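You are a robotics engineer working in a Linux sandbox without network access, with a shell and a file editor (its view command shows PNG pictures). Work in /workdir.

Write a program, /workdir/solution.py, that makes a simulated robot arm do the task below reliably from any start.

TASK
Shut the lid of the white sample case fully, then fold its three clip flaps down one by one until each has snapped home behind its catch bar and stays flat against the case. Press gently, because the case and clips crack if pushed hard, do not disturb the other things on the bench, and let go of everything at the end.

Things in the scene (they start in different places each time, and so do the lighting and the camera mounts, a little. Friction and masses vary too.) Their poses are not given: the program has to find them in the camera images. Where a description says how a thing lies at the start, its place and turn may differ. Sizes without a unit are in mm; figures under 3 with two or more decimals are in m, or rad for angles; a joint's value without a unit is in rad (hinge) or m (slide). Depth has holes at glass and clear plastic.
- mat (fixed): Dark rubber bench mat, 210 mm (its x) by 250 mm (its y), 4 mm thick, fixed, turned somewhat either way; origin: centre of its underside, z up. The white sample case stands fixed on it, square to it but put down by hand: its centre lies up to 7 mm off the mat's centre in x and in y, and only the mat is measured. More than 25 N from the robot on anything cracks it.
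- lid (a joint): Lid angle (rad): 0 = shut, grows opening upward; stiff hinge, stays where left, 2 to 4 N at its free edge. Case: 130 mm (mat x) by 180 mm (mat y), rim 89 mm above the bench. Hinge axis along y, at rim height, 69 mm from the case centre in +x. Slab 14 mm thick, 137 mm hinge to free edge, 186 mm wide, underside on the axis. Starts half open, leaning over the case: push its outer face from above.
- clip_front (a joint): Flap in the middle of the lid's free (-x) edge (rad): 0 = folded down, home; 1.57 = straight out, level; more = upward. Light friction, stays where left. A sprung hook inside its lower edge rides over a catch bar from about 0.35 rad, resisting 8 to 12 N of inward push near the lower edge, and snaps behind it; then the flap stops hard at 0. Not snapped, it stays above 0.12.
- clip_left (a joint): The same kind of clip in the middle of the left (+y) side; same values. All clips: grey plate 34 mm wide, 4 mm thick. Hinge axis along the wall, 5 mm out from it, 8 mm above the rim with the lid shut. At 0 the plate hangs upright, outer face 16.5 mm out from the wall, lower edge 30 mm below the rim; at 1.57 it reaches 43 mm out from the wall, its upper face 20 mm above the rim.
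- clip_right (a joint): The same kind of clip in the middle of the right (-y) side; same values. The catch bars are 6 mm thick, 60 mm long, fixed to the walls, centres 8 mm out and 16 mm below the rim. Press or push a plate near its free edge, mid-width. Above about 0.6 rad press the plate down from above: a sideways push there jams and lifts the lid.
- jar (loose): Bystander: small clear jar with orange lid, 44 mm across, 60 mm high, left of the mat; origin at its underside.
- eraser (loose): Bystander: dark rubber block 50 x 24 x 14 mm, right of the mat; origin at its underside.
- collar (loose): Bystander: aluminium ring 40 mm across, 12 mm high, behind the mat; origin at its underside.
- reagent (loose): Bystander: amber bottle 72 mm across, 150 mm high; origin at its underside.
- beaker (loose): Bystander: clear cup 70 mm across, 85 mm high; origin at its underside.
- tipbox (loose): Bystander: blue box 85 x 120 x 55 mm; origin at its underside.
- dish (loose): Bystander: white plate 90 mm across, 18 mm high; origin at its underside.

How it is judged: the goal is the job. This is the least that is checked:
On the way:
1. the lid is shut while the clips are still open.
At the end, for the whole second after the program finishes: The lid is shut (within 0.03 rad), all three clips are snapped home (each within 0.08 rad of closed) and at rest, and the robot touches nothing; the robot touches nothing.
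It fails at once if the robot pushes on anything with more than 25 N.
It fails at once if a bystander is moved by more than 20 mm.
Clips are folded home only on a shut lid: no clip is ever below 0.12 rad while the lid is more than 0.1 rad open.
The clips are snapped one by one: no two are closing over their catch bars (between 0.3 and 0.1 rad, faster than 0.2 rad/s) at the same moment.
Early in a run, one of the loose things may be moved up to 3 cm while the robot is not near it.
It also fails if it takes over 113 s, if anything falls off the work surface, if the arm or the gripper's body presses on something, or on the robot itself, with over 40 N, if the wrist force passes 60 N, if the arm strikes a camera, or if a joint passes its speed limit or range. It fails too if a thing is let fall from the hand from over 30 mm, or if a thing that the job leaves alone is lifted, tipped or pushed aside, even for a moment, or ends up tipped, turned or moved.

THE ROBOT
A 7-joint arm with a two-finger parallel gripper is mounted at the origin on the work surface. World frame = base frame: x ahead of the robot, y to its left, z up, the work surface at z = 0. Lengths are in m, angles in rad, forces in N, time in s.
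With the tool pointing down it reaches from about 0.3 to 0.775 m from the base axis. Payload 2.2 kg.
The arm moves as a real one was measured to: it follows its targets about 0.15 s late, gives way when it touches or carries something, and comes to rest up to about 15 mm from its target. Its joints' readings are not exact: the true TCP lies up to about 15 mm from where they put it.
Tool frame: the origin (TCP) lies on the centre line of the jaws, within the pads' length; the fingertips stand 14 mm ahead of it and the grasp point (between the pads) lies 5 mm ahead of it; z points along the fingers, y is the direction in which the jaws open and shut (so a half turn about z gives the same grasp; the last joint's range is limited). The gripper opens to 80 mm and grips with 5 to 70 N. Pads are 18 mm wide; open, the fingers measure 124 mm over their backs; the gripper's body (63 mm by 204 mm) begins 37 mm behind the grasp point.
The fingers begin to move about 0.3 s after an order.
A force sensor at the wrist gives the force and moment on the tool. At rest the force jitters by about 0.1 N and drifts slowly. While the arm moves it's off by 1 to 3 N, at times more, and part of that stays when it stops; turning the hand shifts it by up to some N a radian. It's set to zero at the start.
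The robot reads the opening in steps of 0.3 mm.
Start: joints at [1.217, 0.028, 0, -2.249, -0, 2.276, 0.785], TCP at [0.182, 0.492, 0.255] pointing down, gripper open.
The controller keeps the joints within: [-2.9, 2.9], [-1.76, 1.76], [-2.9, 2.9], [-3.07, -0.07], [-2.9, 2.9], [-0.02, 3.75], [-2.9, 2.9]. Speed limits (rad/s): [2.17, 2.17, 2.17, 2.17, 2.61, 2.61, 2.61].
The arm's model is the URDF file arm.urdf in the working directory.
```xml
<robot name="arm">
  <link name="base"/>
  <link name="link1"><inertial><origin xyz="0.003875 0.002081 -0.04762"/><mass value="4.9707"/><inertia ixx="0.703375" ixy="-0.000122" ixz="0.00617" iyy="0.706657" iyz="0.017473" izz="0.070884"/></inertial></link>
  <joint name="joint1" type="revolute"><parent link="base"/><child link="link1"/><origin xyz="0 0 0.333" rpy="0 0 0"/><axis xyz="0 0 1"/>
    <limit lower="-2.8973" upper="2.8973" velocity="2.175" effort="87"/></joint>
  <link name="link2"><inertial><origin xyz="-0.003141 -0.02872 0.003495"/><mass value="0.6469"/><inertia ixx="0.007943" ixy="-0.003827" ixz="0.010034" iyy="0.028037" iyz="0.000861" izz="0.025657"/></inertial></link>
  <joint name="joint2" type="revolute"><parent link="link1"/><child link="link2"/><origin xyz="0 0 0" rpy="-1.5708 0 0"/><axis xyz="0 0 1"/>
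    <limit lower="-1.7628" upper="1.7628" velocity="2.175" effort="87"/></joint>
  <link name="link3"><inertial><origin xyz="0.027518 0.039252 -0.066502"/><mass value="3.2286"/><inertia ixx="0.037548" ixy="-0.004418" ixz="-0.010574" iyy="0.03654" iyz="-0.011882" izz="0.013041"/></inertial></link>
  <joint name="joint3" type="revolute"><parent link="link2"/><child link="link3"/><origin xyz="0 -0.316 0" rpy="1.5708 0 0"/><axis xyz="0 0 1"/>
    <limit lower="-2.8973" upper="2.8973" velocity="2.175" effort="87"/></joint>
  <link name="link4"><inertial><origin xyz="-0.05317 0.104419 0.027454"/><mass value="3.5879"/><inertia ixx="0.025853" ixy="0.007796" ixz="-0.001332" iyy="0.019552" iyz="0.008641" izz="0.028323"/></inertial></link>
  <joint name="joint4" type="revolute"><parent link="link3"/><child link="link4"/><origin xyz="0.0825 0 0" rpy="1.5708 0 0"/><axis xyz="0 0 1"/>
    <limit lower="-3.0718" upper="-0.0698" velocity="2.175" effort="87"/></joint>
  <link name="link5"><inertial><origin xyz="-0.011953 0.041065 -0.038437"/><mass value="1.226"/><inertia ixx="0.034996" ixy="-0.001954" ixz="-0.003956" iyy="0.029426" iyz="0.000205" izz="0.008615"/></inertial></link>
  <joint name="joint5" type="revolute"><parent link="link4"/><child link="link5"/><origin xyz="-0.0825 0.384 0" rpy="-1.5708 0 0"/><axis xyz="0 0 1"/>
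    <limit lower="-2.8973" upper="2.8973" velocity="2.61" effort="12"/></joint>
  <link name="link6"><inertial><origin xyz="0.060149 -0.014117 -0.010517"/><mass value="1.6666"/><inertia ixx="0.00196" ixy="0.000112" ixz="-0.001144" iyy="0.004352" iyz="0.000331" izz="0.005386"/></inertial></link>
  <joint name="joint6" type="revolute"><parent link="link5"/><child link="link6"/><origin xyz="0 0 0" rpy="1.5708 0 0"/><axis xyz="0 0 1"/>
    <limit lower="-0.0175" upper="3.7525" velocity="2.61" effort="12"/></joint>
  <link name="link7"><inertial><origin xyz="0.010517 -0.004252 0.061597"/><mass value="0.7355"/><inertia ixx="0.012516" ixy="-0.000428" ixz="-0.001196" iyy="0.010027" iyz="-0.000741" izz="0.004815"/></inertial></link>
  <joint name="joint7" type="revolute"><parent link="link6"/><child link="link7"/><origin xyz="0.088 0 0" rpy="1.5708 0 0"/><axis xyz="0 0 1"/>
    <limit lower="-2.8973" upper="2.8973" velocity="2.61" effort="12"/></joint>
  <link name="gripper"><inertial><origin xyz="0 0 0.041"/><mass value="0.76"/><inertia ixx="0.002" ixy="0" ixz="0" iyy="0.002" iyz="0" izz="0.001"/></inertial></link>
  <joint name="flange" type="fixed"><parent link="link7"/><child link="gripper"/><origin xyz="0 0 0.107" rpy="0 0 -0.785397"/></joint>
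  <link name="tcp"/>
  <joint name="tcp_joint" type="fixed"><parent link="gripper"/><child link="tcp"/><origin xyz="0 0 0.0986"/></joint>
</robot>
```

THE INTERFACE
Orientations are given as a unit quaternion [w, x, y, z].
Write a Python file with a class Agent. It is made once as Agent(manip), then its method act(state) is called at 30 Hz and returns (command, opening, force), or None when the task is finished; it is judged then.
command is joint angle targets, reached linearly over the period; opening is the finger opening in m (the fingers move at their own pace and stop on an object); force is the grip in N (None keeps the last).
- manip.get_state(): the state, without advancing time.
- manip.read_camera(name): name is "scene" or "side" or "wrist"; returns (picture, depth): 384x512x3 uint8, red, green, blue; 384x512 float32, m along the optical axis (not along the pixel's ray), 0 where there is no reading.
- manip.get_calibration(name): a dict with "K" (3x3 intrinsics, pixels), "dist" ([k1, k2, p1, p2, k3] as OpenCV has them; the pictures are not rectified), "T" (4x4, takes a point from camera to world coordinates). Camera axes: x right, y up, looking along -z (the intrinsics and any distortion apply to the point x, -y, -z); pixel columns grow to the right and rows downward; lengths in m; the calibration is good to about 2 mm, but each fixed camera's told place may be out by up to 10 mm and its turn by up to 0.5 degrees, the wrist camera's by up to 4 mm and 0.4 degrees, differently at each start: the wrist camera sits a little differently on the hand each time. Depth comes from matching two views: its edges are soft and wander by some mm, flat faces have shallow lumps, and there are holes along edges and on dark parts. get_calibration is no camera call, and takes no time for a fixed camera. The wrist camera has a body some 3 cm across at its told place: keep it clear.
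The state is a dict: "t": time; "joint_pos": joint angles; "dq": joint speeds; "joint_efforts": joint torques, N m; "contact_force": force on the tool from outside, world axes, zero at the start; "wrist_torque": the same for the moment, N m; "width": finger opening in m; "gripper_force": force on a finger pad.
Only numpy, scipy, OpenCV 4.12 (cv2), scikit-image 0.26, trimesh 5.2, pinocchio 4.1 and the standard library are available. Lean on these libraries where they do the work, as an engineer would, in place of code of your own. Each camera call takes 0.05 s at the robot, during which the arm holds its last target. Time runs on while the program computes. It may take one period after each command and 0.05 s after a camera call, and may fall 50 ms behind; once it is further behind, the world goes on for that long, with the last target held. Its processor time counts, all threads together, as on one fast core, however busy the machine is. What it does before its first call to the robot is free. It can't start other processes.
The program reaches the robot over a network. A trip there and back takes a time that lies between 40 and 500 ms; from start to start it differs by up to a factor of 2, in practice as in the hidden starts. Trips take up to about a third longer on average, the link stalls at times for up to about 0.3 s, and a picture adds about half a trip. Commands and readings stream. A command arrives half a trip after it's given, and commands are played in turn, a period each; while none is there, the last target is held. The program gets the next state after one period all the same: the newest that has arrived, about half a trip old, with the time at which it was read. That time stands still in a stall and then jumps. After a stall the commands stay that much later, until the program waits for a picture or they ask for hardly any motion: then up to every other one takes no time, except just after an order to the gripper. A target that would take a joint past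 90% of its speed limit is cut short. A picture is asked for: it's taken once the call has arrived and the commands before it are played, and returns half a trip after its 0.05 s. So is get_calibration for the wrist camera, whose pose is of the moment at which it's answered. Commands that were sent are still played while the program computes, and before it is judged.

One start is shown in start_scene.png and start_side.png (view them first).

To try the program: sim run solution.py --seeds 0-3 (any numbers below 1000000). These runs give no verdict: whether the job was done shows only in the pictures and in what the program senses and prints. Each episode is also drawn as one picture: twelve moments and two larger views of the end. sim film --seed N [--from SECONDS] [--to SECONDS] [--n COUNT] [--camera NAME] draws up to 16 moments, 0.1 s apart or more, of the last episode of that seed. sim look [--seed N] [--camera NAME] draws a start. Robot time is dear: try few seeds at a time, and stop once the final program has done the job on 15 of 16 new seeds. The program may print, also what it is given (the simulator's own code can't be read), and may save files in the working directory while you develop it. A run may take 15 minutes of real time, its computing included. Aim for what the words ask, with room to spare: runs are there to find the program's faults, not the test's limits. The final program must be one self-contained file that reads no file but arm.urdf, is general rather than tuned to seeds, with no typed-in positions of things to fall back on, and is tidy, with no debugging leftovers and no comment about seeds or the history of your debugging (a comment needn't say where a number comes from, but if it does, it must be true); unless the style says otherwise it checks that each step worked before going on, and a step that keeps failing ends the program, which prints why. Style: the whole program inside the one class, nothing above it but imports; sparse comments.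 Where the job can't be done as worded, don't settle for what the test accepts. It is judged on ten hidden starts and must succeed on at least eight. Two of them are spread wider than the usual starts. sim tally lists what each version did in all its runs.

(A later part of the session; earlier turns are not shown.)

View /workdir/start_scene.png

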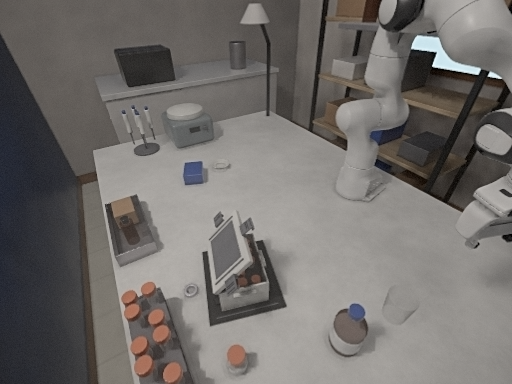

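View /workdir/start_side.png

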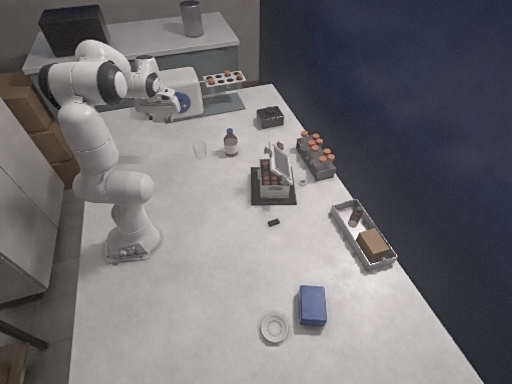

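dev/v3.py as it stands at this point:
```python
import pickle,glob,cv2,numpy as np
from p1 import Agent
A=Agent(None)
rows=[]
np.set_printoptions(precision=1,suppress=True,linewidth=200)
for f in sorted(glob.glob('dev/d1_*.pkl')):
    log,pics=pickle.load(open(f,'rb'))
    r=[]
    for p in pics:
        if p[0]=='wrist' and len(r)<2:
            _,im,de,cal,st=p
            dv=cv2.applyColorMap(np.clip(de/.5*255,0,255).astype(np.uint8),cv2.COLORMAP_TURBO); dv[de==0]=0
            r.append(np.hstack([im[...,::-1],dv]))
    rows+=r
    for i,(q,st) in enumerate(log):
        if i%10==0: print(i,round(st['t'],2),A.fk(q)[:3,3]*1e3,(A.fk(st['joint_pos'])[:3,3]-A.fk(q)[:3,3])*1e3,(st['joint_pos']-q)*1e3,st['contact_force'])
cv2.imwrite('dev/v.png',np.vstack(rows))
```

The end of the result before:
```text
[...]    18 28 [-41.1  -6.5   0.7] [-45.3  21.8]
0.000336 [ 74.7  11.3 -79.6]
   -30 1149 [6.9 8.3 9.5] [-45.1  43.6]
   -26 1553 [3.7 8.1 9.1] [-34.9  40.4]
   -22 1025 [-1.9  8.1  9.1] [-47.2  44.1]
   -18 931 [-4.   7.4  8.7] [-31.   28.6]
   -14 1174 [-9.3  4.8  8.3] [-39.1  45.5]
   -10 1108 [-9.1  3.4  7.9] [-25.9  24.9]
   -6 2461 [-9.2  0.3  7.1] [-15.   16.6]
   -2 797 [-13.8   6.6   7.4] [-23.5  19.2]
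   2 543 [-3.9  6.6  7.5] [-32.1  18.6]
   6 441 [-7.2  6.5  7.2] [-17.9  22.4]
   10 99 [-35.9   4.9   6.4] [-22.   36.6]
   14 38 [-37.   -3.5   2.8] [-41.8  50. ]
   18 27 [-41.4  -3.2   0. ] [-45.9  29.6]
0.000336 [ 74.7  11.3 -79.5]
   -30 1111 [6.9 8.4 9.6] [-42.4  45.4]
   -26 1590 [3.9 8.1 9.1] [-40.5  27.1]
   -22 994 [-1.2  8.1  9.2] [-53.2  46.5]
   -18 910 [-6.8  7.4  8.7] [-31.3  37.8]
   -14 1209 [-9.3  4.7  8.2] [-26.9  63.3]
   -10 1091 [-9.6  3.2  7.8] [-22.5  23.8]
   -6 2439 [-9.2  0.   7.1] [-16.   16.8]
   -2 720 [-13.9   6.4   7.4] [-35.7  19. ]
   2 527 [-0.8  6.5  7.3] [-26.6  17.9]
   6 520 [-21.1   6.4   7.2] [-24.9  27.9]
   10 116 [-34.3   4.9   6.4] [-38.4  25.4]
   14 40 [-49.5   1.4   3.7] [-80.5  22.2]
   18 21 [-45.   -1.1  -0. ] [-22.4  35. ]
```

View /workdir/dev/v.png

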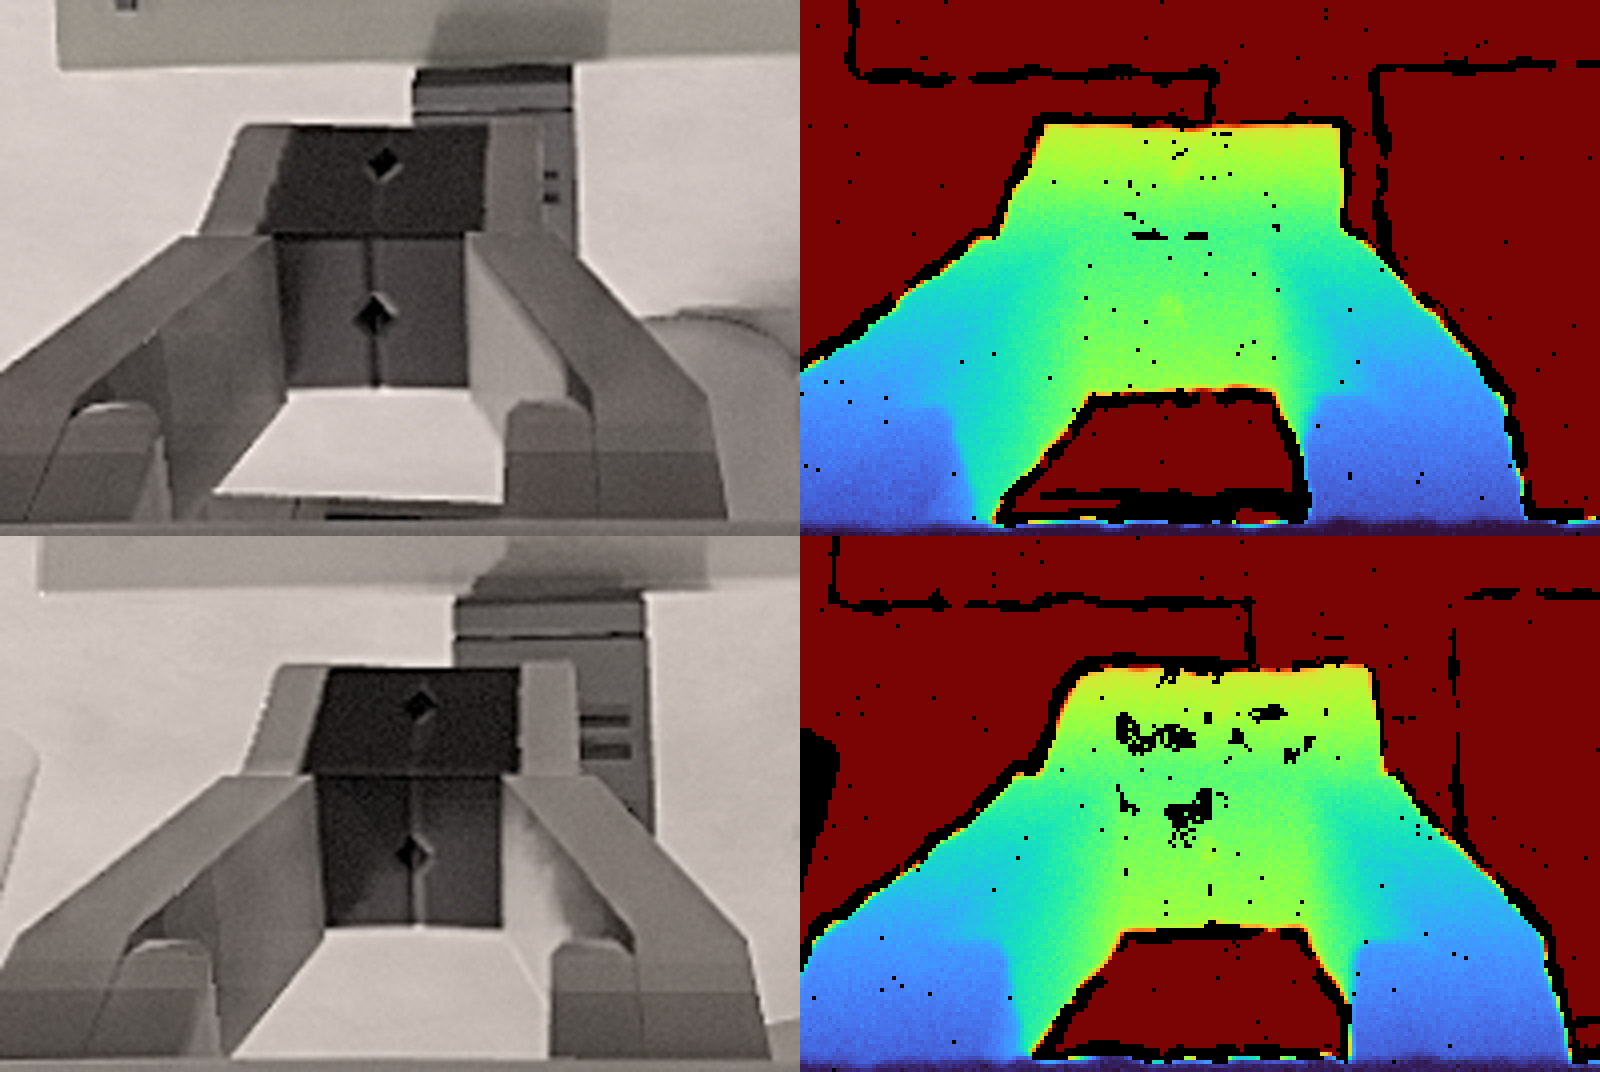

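```bash
cd /workdir; cat > solution.py <<'E'
from collections import deque

import cv2
import numpy as np
import pinocchio as pin
from scipy.optimize import least_squares


class Agent:
    """Shuts the case's lid and snaps its three clips, pushing with the closed fingertips.

    Frames are pinocchio SE3 in the world as the joint readings give it.
    lid:  centre of the outer face, x towards the hinge, z out of the face.
    clip: middle of the hinge axis, x towards the case, z up.
    """

    DT = 1 / 30
    DEADLINE = 104.0
    TRIES = 3

    MAT_HALF = (0.105, 0.125)
    LID_HALF = np.array([0.0685, 0.093])
    LID_THICK = 0.014
    HINGE = np.array([0.069, 0.0, 0.089])
    CLIPS = {"right": (np.pi / 2, (0.0005, -0.095, -0.006)),
             "front": (0.0, (-0.0705, 0.0, -0.006)),
             "left": (-np.pi / 2, (0.0005, 0.095, -0.006))}
    PLATE_FACE = 0.0115
    TIP = np.array([0.0088, 0.013, 0.014])  # corner of the closed fingertips, tool frame
    PAD_TOP = -0.004
    DEPTH_FRINGE = 2.0  # pixels by which near things grow in the depth image

    LID_FORCE = 9.0
    CLIP_FORCE = 15.0
    GUARD_FORCE = 13.0
    CLIP_TILT = 0.26

    # Approximate compliance and friction of the arm, used as feed-forward only.
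    JOINT_STIFFNESS = np.array([40.0, 30, 50, 25, 35, 25, 10])
    TOOL_STIFFNESS = np.array([750.0, 750, 750, 15, 15, 15])
    FRICTION = np.array([0.7, 1.0, 0.8, 0.9, 0.7, 0.8, 0.4])
    POSTURE = np.array([0.0, 0.2, 0.0, -2.2, 0.0, 2.4, 0.785])
    DOWN = np.diag([1.0, -1.0, -1.0])

    def __init__(self, manip):
        self.manip = manip
        self.model = pin.buildModelFromUrdf("arm.urdf")
        self.data = self.model.createData()
        self.tcp = self.model.getFrameId("tcp")
        self.limits = (self.model.lowerPositionLimit + 0.15, self.model.upperPositionLimit - 0.15)
        self.slip = np.zeros(7)
        self.trim = np.zeros(3)
        self.tare = np.zeros(3)
        self.contact = np.array([0.0, 0.0, self.TIP[2]])
        self.steps = self.run()

    def act(self, state):
        self.state = state
        command = next(self.steps, None)
        return None if command is None else (command, 0.0, 40.0)

    # ---- task

    def run(self):
        self.q = self.state["joint_pos"].copy()
        self.sent = deque([self.q], maxlen=60)
        yield self.q
        try:
            self.prepare_wrist_camera()
            mat = self.find_mat()
            lid = yield from self.shut_lid(mat)
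            for name in self.CLIPS:
                lid = yield from self.close_clip(name, lid)
            lid, angle = yield from self.survey(mat, lid)
            if angle > 0.025:
                raise RuntimeError(f"the lid stands {angle:.3f} rad open after the clips")
            print("done: lid shut, three clips home")
        except RuntimeError as error:
            print("giving up:", error)
            yield from self.back_off(np.array([0.0, 0.0, 0.08]))
        yield from self.hold(0.3)

    def shut_lid(self, mat):
        lid, angle = yield from self.survey(mat, None)
        for _ in range(self.TRIES):
            self.check_time(14, "the lid")
            yield from self.push_lid(lid, angle)
            lid, angle = yield from self.survey(mat, None)
            print(f"lid at {angle:.3f} rad")
            if angle < 0.02:
                return lid
        raise RuntimeError("the lid does not shut")

    def survey(self, mat, lid):
        """Looks down on the case; returns the lid's frame and its angle to the bench."""
        height = 0.35 if lid is None else 0.25
        for shift in (0.04, 0.06, 0.02):
            yield from self.travel(self.solve(mat * pin.SE3(self.DOWN, np.array([shift, 0, height]))))
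            view = yield from self.look()
            found = self.fit_lid(view, self.guess_lid(view, mat))
            if found is not None:
                up = found.rotation.T @ self.bench_normal(view)
                return found, np.arctan2(-up[0], up[2])
        raise RuntimeError("cannot make out the lid")

    def push_lid(self, lid, angle):
        hinge = lid * self.frame((self.LID_HALF[0], 0, -self.LID_THICK), pitch=-angle)
        self.contact = self.TIP * [-1, 0, 1]

        def pose(a, gap=0.0):
            point = (hinge * self.frame(pitch=a)).act(np.array([-0.105, 0, self.LID_THICK + gap]))
            return self.tool_pose(hinge.rotation @ self.frame(pitch=min(0.4, a / 2)).rotation, point)

        yield from self.travel(self.solve(pose(angle, 0.03)))
        yield from self.settle()
        path = [pose(angle, 0.01)] + [pose(a) for a in np.linspace(angle, min(angle, 0.1), 20)]
        if (yield from self.follow(path, 0.04)):
            yield from self.press(-hinge.rotation[:, 2], self.LID_FORCE, 0.04)
        yield from self.back_off(0.04 * hinge.rotation[:, 2])

    def close_clip(self, name, lid):
        twist, q_view = self.plan_clip(name, lid)
        for attempt in range(self.TRIES + 1):
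            yield from self.travel(q_view)
            lid, view = yield from self.refit_lid(lid)
            angle = self.clip_angle(view, self.clip_frame(name, lid))
            print(f"{name} clip at {angle:.3f} rad")
            if angle < 0.08:
                return lid
            if attempt < self.TRIES:
                self.check_time(14, f"the {name} clip")
                yield from self.push_clip(name, lid, angle, twist, self.CLIP_FORCE + 1.5 * attempt)
        raise RuntimeError(f"the {name} clip does not snap home")

    def plan_clip(self, name, lid):
        """Finds the least turn of the hand away from square that keeps the joints in range."""
        clip = self.clip_frame(name, lid)
        for size in np.arange(0, 0.91, 0.15):
            for twist in {size, -size}:
                side = np.clip(twist / 0.15, -1, 1)
                self.contact = self.TIP * [1, side, 1]
                try:
                    q_home = self.solve(self.clip_pose(clip, twist, self.on_plate(0.0)))
                    q_view = self.solve(self.clip_pose(clip, twist, (-0.08, 0, 0.075)), q_home)
                except RuntimeError:
                    continue
                if abs(q_home[2]) < 0.45 and abs(q_view[2]) < 0.45:
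                    return twist, q_view
        raise RuntimeError(f"the {name} clip is out of reach")

    def push_clip(self, name, lid, angle, twist, force):
        clip = self.clip_frame(name, lid)
        start = self.on_plate(max(angle, 0.6), 0.02)
        yield from self.follow([self.clip_pose(clip, twist, (start[0], 0, 0.06)),
                                self.clip_pose(clip, twist, start)], 0.09)
        lid, _ = yield from self.refit_lid(lid)
        clip = self.clip_frame(name, lid)
        yield from self.settle()
        angles = np.linspace(max(angle, 0.6), 0.45, 20)
        path = [self.clip_pose(clip, twist, self.on_plate(a)) for a in angles]
        if (yield from self.follow(path, 0.025)):
            inward = self.on_plate(0.0) - self.on_plate(0.45)
            yield from self.press(clip.rotation @ inward / np.linalg.norm(inward), force, 0.05)
        yield from self.back_off(clip.rotation @ [-0.03, 0, 0.005])
        yield from self.follow([self.clip_pose(clip, twist, (-0.06, 0, 0.04))], 0.09)

    def check_time(self, need, what):
        if self.state["t"] + need > self.DEADLINE:
            raise RuntimeError(f"no time left for {what}")

    # ---- geometry

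    @staticmethod
    def frame(position=(0, 0, 0), pitch=0.0, yaw=0.0):
        return pin.SE3(pin.rpy.rpyToMatrix(0.0, pitch, yaw), np.array(position, float))

    @staticmethod
    def local(frame, points):
        return (points - frame.translation) @ frame.rotation

    def clip_frame(self, name, lid):
        yaw, position = self.CLIPS[name]
        return lid * self.frame(position, yaw=yaw)

    def on_plate(self, angle, gap=0.0):
        """Where the fingertips' inner edge goes, so that they bear near the plate's free edge."""
        along = np.interp(angle, [0.5, 1.4], [0.033, 0.025])
        return self.frame(pitch=angle).act(np.array([-self.PLATE_FACE - gap, 0, -along]))

    def tool_pose(self, upright, point):
        rotation = upright @ self.DOWN
        return pin.SE3(rotation, point - rotation @ self.contact)

    def clip_pose(self, clip, twist, point):
        hand = clip * self.frame(pitch=-self.CLIP_TILT) * self.frame(yaw=twist)
        return self.tool_pose(hand.rotation, clip.act(np.array(point, float)))

    def fk(self, q):
        pin.framesForwardKinematics(self.model, self.data, q)
        return self.data.oMf[self.tcp].copy()

    def jacobian(self, q):
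        return pin.computeFrameJacobian(self.model, self.data, q, self.tcp, pin.LOCAL_WORLD_ALIGNED)

    def pose_error(self, pose, q):
        now = self.fk(q)
        return np.r_[pose.translation - now.translation, pin.log3(pose.rotation @ now.rotation.T)]

    def solve(self, pose, seed=None):
        rest = self.POSTURE.copy()
        rest[0] = np.arctan2(pose.translation[1], pose.translation[0])
        heading = np.arctan2(pose.rotation[1, 0], pose.rotation[0, 0])
        rest[6] += rest[0] - heading
        weights = np.array([0.01, 0.01, 0.1, 0.01, 0.05, 0.01, 0.01])
        fit = least_squares(
            lambda q: np.r_[self.pose_error(pose, q) * np.repeat([100, 30], 3), (q - rest) * weights],
            np.clip(rest if seed is None else seed, *self.limits), bounds=self.limits, max_nfev=40, ftol=1e-4)
        if np.abs(fit.fun[:6]).max() > 0.1:
            raise RuntimeError(f"cannot reach {pose.translation.round(3)}")
        return fit.x

    def track(self, pose):
        """One differential step towards a nearby pose; joints near a limit move less."""
        room = np.minimum(self.q - self.model.lowerPositionLimit, self.model.upperPositionLimit - self.q)
        weight = np.diag(np.clip((room - 0.08) / 0.15, 1e-3, 1))
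        jac = self.jacobian(self.q)
        step = weight @ jac.T @ np.linalg.solve(jac @ weight @ jac.T + 1e-4 * np.eye(6),
                                                self.pose_error(pose, self.q))
        return self.q + step / max(1.0, np.abs(step).max() / 0.04)

    # ---- motion

    def force(self):
        return self.state["contact_force"] - self.tare

    def tip(self, q=None):
        return self.fk(self.state["joint_pos"] if q is None else q).act(self.contact)

    def command(self, q, gain=0.0, free=None):
        """Joint target for the wanted q: friction feed-forward plus an integral trim at the tip."""
        change = q - self.q
        self.slip += (np.sign(change) - self.slip) * (1 - np.exp(-np.abs(change) / 0.003))
        self.q = q
        self.sent.append(q)
        if gain:
            error = self.tip(self.sent[max(0, len(self.sent) - 1 - self.lag)]) - self.tip()
            if free is not None:
                error -= free * (free @ error)
            self.trim = np.clip(self.trim + gain * self.DT * error, -0.012, 0.012)
        jac = self.jacobian(q)
        stiffness = np.diag(self.JOINT_STIFFNESS) + jac.T @ (self.TOOL_STIFFNESS[:, None] * jac)
        torque = self.FRICTION * self.slip + jac[:3].T @ (self.TOOL_STIFFNESS[:3] * self.trim)
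        return np.clip(q + np.linalg.solve(stiffness, torque),
                       self.model.lowerPositionLimit + 0.03, self.model.upperPositionLimit - 0.03)

    def hold(self, duration, gain=0.0):
        for _ in range(round(duration / self.DT)):
            yield self.command(self.q, gain)

    def settle(self):
        yield from self.hold(0.8, 1.0)
        self.tare = self.state["contact_force"].copy()

    @staticmethod
    def ease(count):
        u = np.arange(1, count + 1) / count
        return u * u * (3 - 2 * u)

    def travel(self, goal):
        start = self.q
        span = np.linalg.norm(self.tip(goal) - self.tip(start))
        duration = 0.4 + max(np.abs(goal - start).max() / 0.9, span / 0.25)
        self.tare = self.state["contact_force"].copy()
        for u in self.ease(round(duration / self.DT)):
            if np.linalg.norm(self.force()) > self.GUARD_FORCE:
                raise RuntimeError("met something on the way")
            self.trim *= 0.95
            yield self.command(start + u * (goal - start))

    def follow(self, poses, speed, guarded=True):
        """Moves through the poses; returns False if the force guard stopped it."""
        poses = [self.fk(self.q)] + poses
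        points = np.array([pose.act(self.contact) for pose in poses])
        length = np.r_[0, np.cumsum(np.linalg.norm(np.diff(points, axis=0), axis=1) + 1e-6)]
        for u in self.ease(round((0.3 + length[-1] / speed) / self.DT)):
            if guarded and np.linalg.norm(self.force()) > self.GUARD_FORCE:
                return False
            at = np.interp(u * length[-1], length, np.arange(len(poses)))
            i = min(int(at), len(poses) - 2)
            pose = pin.SE3.Interpolate(poses[i], poses[i + 1], at - i)
            yield self.command(self.track(pose), 1.0 if guarded else 0.0)
        return True

    def press(self, direction, target, reach):
        """Advances ever more slowly until the tip stands still under the target force."""
        pose = self.fk(self.q)
        start = self.tip(self.q)
        recent = deque(maxlen=12)
        for _ in range(round(9 / self.DT)):
            force = self.force()
            push = max(-force @ direction, np.linalg.norm(force) - 2.0)
            recent.append((push, self.tip() @ direction))
            pushes, places = np.array(recent).T
            if len(recent) == recent.maxlen and pushes.min() > target - 1.5 and np.ptp(places) < 0.0006:
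                return
            if (self.tip() - start) @ direction > reach:
                return
            speed = np.clip(0.0012 * (target - push), -0.02, 0.012)
            pose.translation = pose.translation + direction * speed * self.DT
            yield self.command(self.track(pose), 0.6, direction)

    def back_off(self, offset):
        pose = self.fk(self.q)
        pose.translation = pose.translation + offset + self.tip() - self.tip(self.q)
        yield from self.follow([pose], 0.06, guarded=False)

    # ---- vision

    @staticmethod
    def pixel_rays(calibration):
        pixels = np.dstack(np.meshgrid(np.arange(512.0), np.arange(384.0))).reshape(-1, 1, 2)
        xy = cv2.undistortPoints(pixels, calibration["K"], calibration["dist"]).reshape(384, 512, 2)
        return np.dstack([xy[..., 0], -xy[..., 1], -np.ones((384, 512))])

    def prepare_wrist_camera(self):
        before = self.manip.get_state()["t"]
        calibration = self.manip.get_calibration("wrist")
        state = self.manip.get_state()
        self.lag = round((np.clip(state["t"] - before, 0.15, 0.5) + 0.17) / self.DT)
        self.mount = self.fk(state["joint_pos"]).inverse() * pin.SE3(calibration["T"])
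        self.rays = self.pixel_rays(calibration)
        self.focal = calibration["K"][0, 0]
        self.hand_mask = None

    def calibrate_on_fingers(self, depth):
        """Shifts the camera's mount so that the fingertips are seen where they are."""
        points = (self.rays * depth[..., None]) @ self.mount.rotation.T + self.mount.translation
        hand = (depth > 0) & (points[..., 2] < 0.025)
        x, y, z = points[hand].T
        side = (np.abs(y) < 0.02) & (z > 0.001) & (z < 0.008) & (np.abs(x - self.TIP[0]) < 0.007)
        if side.sum() < 100:
            raise RuntimeError("cannot see the closed fingertips")
        face = np.median(x[side])
        middle = np.percentile(y[side & (np.abs(x - face) < 0.001)], [3, 97]).mean()
        top = (np.abs(y - middle) < 0.005) & (np.abs(face - x - 0.009) < 0.005) & (np.abs(z) < 0.015)
        level = np.median(z[top]) if top.sum() > 30 else self.PAD_TOP
        shift = np.array([self.TIP[0] - face, -middle, self.PAD_TOP - level])
        self.mount.translation = self.mount.translation + np.clip(shift, -0.005, 0.005)
        hand = cv2.morphologyEx(hand.astype(np.uint8), cv2.MORPH_OPEN, np.ones((3, 3)))
        self.hand_mask = cv2.dilate(hand, np.ones((11, 11))) > 0

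    def look(self):
        """Returns the wrist camera's pose and its depth as world points (NaN where unknown)."""
        yield from self.hold(0.5)
        for _ in range(30):
            if np.abs(self.state["dq"]).max() < 0.015:
                break
            yield self.command(self.q)
        _, depth = self.manip.read_camera("wrist")
        self.state = self.manip.get_state()
        if self.hand_mask is None:
            self.calibrate_on_fingers(depth)
        camera = self.fk(self.state["joint_pos"]) * self.mount
        depth = np.where((depth > 0) & ~self.hand_mask, depth, np.nan)
        return camera, (self.rays * depth[..., None]) @ camera.rotation.T + camera.translation

    def find_mat(self):
        """Matches the dark rectangle in a plan of the bench made from both fixed cameras."""
        cell = 0.005
        x, y = np.meshgrid(np.arange(0.15, 0.95, cell), np.arange(-0.55, 0.55, cell))
        dark = np.zeros(x.shape, np.float32)
        for name in ("scene", "side"):
            picture, depth = self.manip.read_camera(name)
            calibration = self.manip.get_calibration(name)
            camera = pin.SE3(calibration["T"])
            height = depth * (self.pixel_rays(calibration) @ camera.rotation[2]) + camera.translation[2]
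            grey = np.where((depth == 0) | (np.abs(height) < 0.03), picture.max(axis=2), -1.0)
            plan = self.local(camera, np.dstack([x, y, np.zeros_like(x)])) * [1, -1, -1]
            uv = plan[..., :2] / plan[..., 2:] * np.diag(calibration["K"])[:2] + calibration["K"][:2, 2]
            grey = cv2.remap(grey, uv.astype(np.float32), None, cv2.INTER_NEAREST, borderValue=-1)
            dark += np.where(grey < 0.45 * np.median(grey[grey >= 0]), 1, -1) * (grey >= 0)
        u, v = np.meshgrid(*[np.arange(-36, 37) * cell] * 2)
        matches = []
        for yaw in np.radians(np.arange(-60, 61, 3)):
            outside = np.maximum(np.abs(u * np.cos(yaw) + v * np.sin(yaw)) - self.MAT_HALF[0],
                                 np.abs(v * np.cos(yaw) - u * np.sin(yaw)) - self.MAT_HALF[1])
            kernel = np.select([outside < -0.03, outside < 0, outside < 0.015], [0.3, 1.0, -0.5])
            score = cv2.filter2D(dark, -1, kernel, borderType=cv2.BORDER_CONSTANT)
            best = score.argmax()
            matches.append((score.flat[best], x.flat[best], y.flat[best], yaw))
        score, x, y, yaw = max(matches)
        if score < 300:
            raise RuntimeError("cannot find the mat")
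        return self.frame((x, y, 0), yaw=yaw)

    @staticmethod
    def fit_plane(points, bands):
        keep = points
        for band in bands:
            centre = keep.mean(axis=0)
            normal = np.linalg.eigh(np.cov(keep.T))[1][:, 0]
            distance = np.abs((points - centre) @ normal)
            keep = points[distance < max(band, np.median(distance))]
        return centre, normal * np.sign(normal[2])

    def bench_normal(self, view):
        points = view[1][::4, ::4].reshape(-1, 3)
        return self.fit_plane(points[np.abs(points[:, 2]) < 0.035], (0.01, 0.005, 0.003, 0.002, 0.002))[1]

    def on_lid(self, lid, points, band):
        return np.all(np.abs(self.local(lid, points)) < np.r_[self.LID_HALF - 0.008, band], axis=-1)

    def guess_lid(self, view, mat):
        face = self.frame((-self.LID_HALF[0], 0, self.LID_THICK))
        guesses = [mat * self.frame(self.HINGE, pitch=a) * face for a in np.arange(0, 1.5, 0.05)]
        return max(guesses, key=lambda lid: self.on_lid(lid, view[1][::4, ::4], 0.012).sum())

    def refit_lid(self, lid):
        for _ in range(self.TRIES):
            view = yield from self.look()
            found = self.fit_lid(view, lid)
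            if found is not None:
                return found, view
        raise RuntimeError("lost sight of the lid")

    def fit_lid(self, view, lid):
        """Fits the plane of the lid's outer face, then its outline in that plane."""
        camera, points = view
        sparse = points[::2, ::2].reshape(-1, 3)
        for band in (0.025, 0.008):
            face = sparse[self.on_lid(lid, sparse, band)]
            if len(face) < 200:
                return None
            centre, normal = self.fit_plane(face, (0.006, 0.003, 0.002, 0.002))
            turn = pin.Quaternion.FromTwoVectors(lid.rotation[:, 2], normal).matrix()
            lid = pin.SE3(turn @ lid.rotation, lid.translation + normal * ((centre - lid.translation) @ normal))
            outline, fringe = self.lid_outline(view, lid)
            if len(outline) < 100:
                return None

            def misfit(move):
                xy = self.local(self.frame((*move[:2], 0), yaw=move[2]), outline)[:, :2]
                beyond = np.abs(xy) - self.LID_HALF - fringe[:, None]
                return beyond, np.abs(xy).min(axis=1) > 0.026

            def residual(move):
                return misfit(move)[0].max(axis=1)[plain]

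            plain = misfit(np.zeros(3))[1]
            fit = least_squares(residual, np.zeros(3), loss="cauchy", f_scale=band / 6, x_scale=[1, 1, 10])
            lid = lid * self.frame((*fit.x[:2], 0), yaw=fit.x[2])
        beyond = misfit(fit.x)[0][plain]
        support = (np.abs(beyond) < 0.002).sum(axis=0)
        return lid if support.min() > 25 and support.sum() > 0.6 * len(beyond) else None

    def lid_outline(self, view, lid):
        """Edge points of the face in the lid's frame, and the depth image's fringe at each."""
        camera, points = view
        local = self.local(lid, points)
        face = np.all(np.abs(local) < np.r_[self.LID_HALF + 0.04, 0.003], axis=-1).astype(np.uint8)
        face = cv2.morphologyEx(face, cv2.MORPH_CLOSE, np.ones((3, 3)))
        contours = cv2.findContours(face, cv2.RETR_EXTERNAL, cv2.CHAIN_APPROX_NONE)[0]
        u, v = max(contours, key=len)[:, 0].T
        hidden = np.pad(self.hand_mask[1:-1, 1:-1], 1, constant_values=True).astype(np.uint8)
        seen = cv2.dilate(hidden, np.ones((7, 7)))[v, u] == 0
        eye = lid.actInv(camera.translation)
        rays = self.rays[v[seen], u[seen]] @ (lid.rotation.T @ camera.rotation).T
        depth = -eye[2] / rays[:, 2]
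        return eye + rays * depth[:, None], self.DEPTH_FRINGE * depth / self.focal

    def clip_angle(self, view, clip):
        """Angle of the plate from the depth points in the ring that its outer half sweeps."""
        x, y, z = self.local(clip, view[1].reshape(-1, 3)).T
        radius = np.hypot(x, z)
        ring = (np.abs(y) < 0.012) & (radius > 0.022) & (radius < 0.039) & ((x < -0.008) | (z > 0.012))
        if ring.sum() < 20:
            return 0.0
        angles = np.arctan2(-x[ring], -z[ring]) % (2 * np.pi) - np.arcsin(self.PLATE_FACE / radius[ring])
        return np.median(angles)
E
cat > dev/wrap.py <<'E'

import pickle as _pk
_Base = Agent
class Agent(_Base):
    def __init__(s, m):
        s._log=[]; s._pics=[]; s._ev=[]; s._ph=''; s._fits=[]
        class M:
            def get_state(_): return m.get_state()
            def get_calibration(_,n): return m.get_calibration(n)
            def read_camera(_,n):
                r=m.read_camera(n); s._pics.append((n,r[0],r[1],m.get_state(),len(s._log),m.get_calibration(n) if n!='wrist' else None)); return r
        super().__init__(M())
        s._key=int(abs(m.get_calibration('scene')['T'][0,3])*1e5)
    def act(s, st):
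        try:
            r=super().act(st)
        except Exception:
            s._dump(); raise
        if r is None: s._dump(); return None
        s._log.append(dict(cmd=r[0].copy(),q=s.q.copy(),st=st,ph=s._ph,contact=s.contact.copy(),trim=s.trim.copy(),tare=s.tare.copy()))
        return r
    def _dump(s):
        print('key',s._key,'lag',s.lag,'mount',(s.mount.translation*1e3).round(1))
        _pk.dump(dict(log=s._log,pics=s._pics,fits=s._fits,ev=s._ev,mount=s.mount.homogeneous,rays=s.rays.astype(np.float32),focal=s.focal,mask=s.hand_mask,lag=s.lag),open('dev/r_%d.pkl'%s._key,'wb'))
    def fit_lid(s,view,lid):
        r=super().fit_lid(view,lid)
        s._fits.append((len(s._pics)-1,view[0].homogeneous,lid.homogeneous,None if r is None else r.homogeneous))
        if r is None: print('  FIT FAILED t=%.1f'%s.state['t'])
        return r
    def plan_clip(s,name,lid):
        r=super().plan_clip(name,lid); s._ev.append((len(s._log),name)); print('  plan',name,'t=%.1f'%s.state['t'],'twist %.2f'%r[0],r[1].round(2)); return r
def _w(n):
    def f(s,*a,**k):
        old=s._ph; s._ph=old+'/'+n
        r=yield from getattr(_Base,n)(s,*a,**k)
        s._ph=old
        if n=='follow' and not r: print('  GUARD t=%.1f'%s.state['t'],old)
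        if n=='survey': print('  survey t=%.1f'%s.state['t'],(r[0].translation*1e3).round(1),pin.rpy.matrixToRpy(r[0].rotation).round(3),'angle %.3f'%r[1])
        return r
    setattr(Agent,n,f)
for _n in 'survey push_lid push_clip travel follow press back_off settle look'.split(): _w(_n)
E
cat > dev/t2.py <<'E'
import sys;sys.path.insert(0,'.')
import pickle,glob,cv2,numpy as np,time,pinocchio as pin
from solution import Agent
np.set_printoptions(precision=4,suppress=True,linewidth=200)
def drain(g):
    try:
        while 1: next(g)
    except StopIteration as e: return e.value
for f in sorted(glob.glob('dev/d1_*.pkl')):
    log,pics=pickle.load(open(f,'rb'))
    class M:
        cur=pics[3]
        def get_state(s): return s.cur[4]
        def get_calibration(s,n): return {'scene':pics[0],'side':pics[1],'wrist':s.cur}[n][3]
        def read_camera(s,n): return {'scene':pics[0],'side':pics[1],'wrist':s.cur}[n][1:3]
    m=M();A=Agent(m);A.state=m.get_state();A.q=A.state['joint_pos'];A.sent=[A.q]
    A.prepare_wrist_camera();t0=A.mount.translation.copy();mat=A.find_mat();print(mat.translation)
    for p in pics[3:]:
        m.cur=p;view=drain(A.look());t=time.time();g=A.guess_lid(view,mat);lid=A.fit_lid(view,g);dt=time.time()-t
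        up=lid.rotation.T@A.bench_normal(view);a=np.arctan2(-up[0],up[2])
        h=lid*A.frame((.0685,0,-.014),pitch=-a)
        o,fr=A.lid_outline(view,lid);b=(np.abs(o[:,:2])-A.LID_HALF)/fr[:,None]*2;ok=np.abs(o[:,:2]).min(1)>.026
        fri=[np.median(b[ok&(b.argmax(1)==k)&(o[:,k]*s>0),k]) for k in (0,1) for s in (1,-1)]
        print(A.mount.translation-t0,'a',round(a,3),'hinge',h.translation,'clips',np.array([A.clip_angle(view,A.clip_frame(n,lid)) for n in A.CLIPS]),round(dt,2),np.array(fri),A.bench_normal(view))
    shut=h*A.frame((-.0685,0,.014))
    for n in A.CLIPS:
        t=time.time();print(n,A.plan_clip(n,shut),time.time()-t)
E
python dev/t2.py
```

```text
[0.585 0.15  0.   ]
Traceback (most recent call last):
  File "/workdir/dev/t2.py", line 20, in <module>
    up=lid.rotation.T@A.bench_normal(view);a=np.arctan2(-up[0],up[2])
       ^^^^^^^^^^^^
AttributeError: 'NoneType' object has no attribute 'rotation'
```

```bash
cd /workdir; sed 's/^        up=lid.rotation.T.*/        print(g);pts=view[1][::2,::2].reshape(-1,3);print(A.on_lid(g,pts,.025).sum(),A.mount.translation-t0,[A.on_lid(mat*A.frame(A.HINGE,pitch=a)*A.frame((-.0685,0,.014)),pts,.012).sum() for a in np.arange(0,1.5,.1)]);cv2.imwrite("dev\/v.png",A.hand_mask*255);sys.exit()/' dev/t2.py > dev/t3.py; python dev/t3.py; sed 's/^        support = \(.*\)/        support = \1; print(support,len(beyond),fit.x,np.percentile(beyond.max(1),[5,25,50,75,95]))/' solution.py > dev/sdbg.py; sed -i 's/from solution/from sdbg/' dev/t3.py; python dev/t3.py
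```

```text
[0.585 0.15  0.   ]
  R =
 0.760652 -0.104528  0.640689
0.0799478  0.994522 0.0673391
-0.644218         0  0.764842
  p = 0.610487 0.152679 0.143837

4390 [0.001  0.0015 0.002 ] [np.int64(0), np.int64(0), np.int64(1), np.int64(35), np.int64(132), np.int64(374), np.int64(3297), np.int64(4389), np.int64(3742), np.int64(2272), np.int64(1544), np.int64(1126), np.int64(848), np.int64(634), np.int64(462)]
[0.585 0.15  0.   ]
[131  74] 385 [ 0.0012  0.0009 -0.0019] [-0.0129 -0.0111 -0.0013 -0.0001  0.0006]
  R =
 0.760652 -0.104528  0.640689
0.0799478  0.994522 0.0673391
-0.644218         0  0.764842
  p = 0.610487 0.152679 0.143837

4390 [0.001  0.0015 0.002 ] [np.int64(0), np.int64(0), np.int64(1), np.int64(35), np.int64(132), np.int64(374), np.int64(3297), np.int64(4389), np.int64(3742), np.int64(2272), np.int64(1544), np.int64(1126), np.int64(848), np.int64(634), np.int64(462)]
[ WARN:0@0.488] global loadsave.cpp:1063 imwrite_ Unsupported depth image for selected encoder is fallbacked to CV_8U.
[ WARN:0@0.459] global loadsave.cpp:1063 imwrite_ Unsupported depth image for selected encoder is fallbacked to CV_8U.
```

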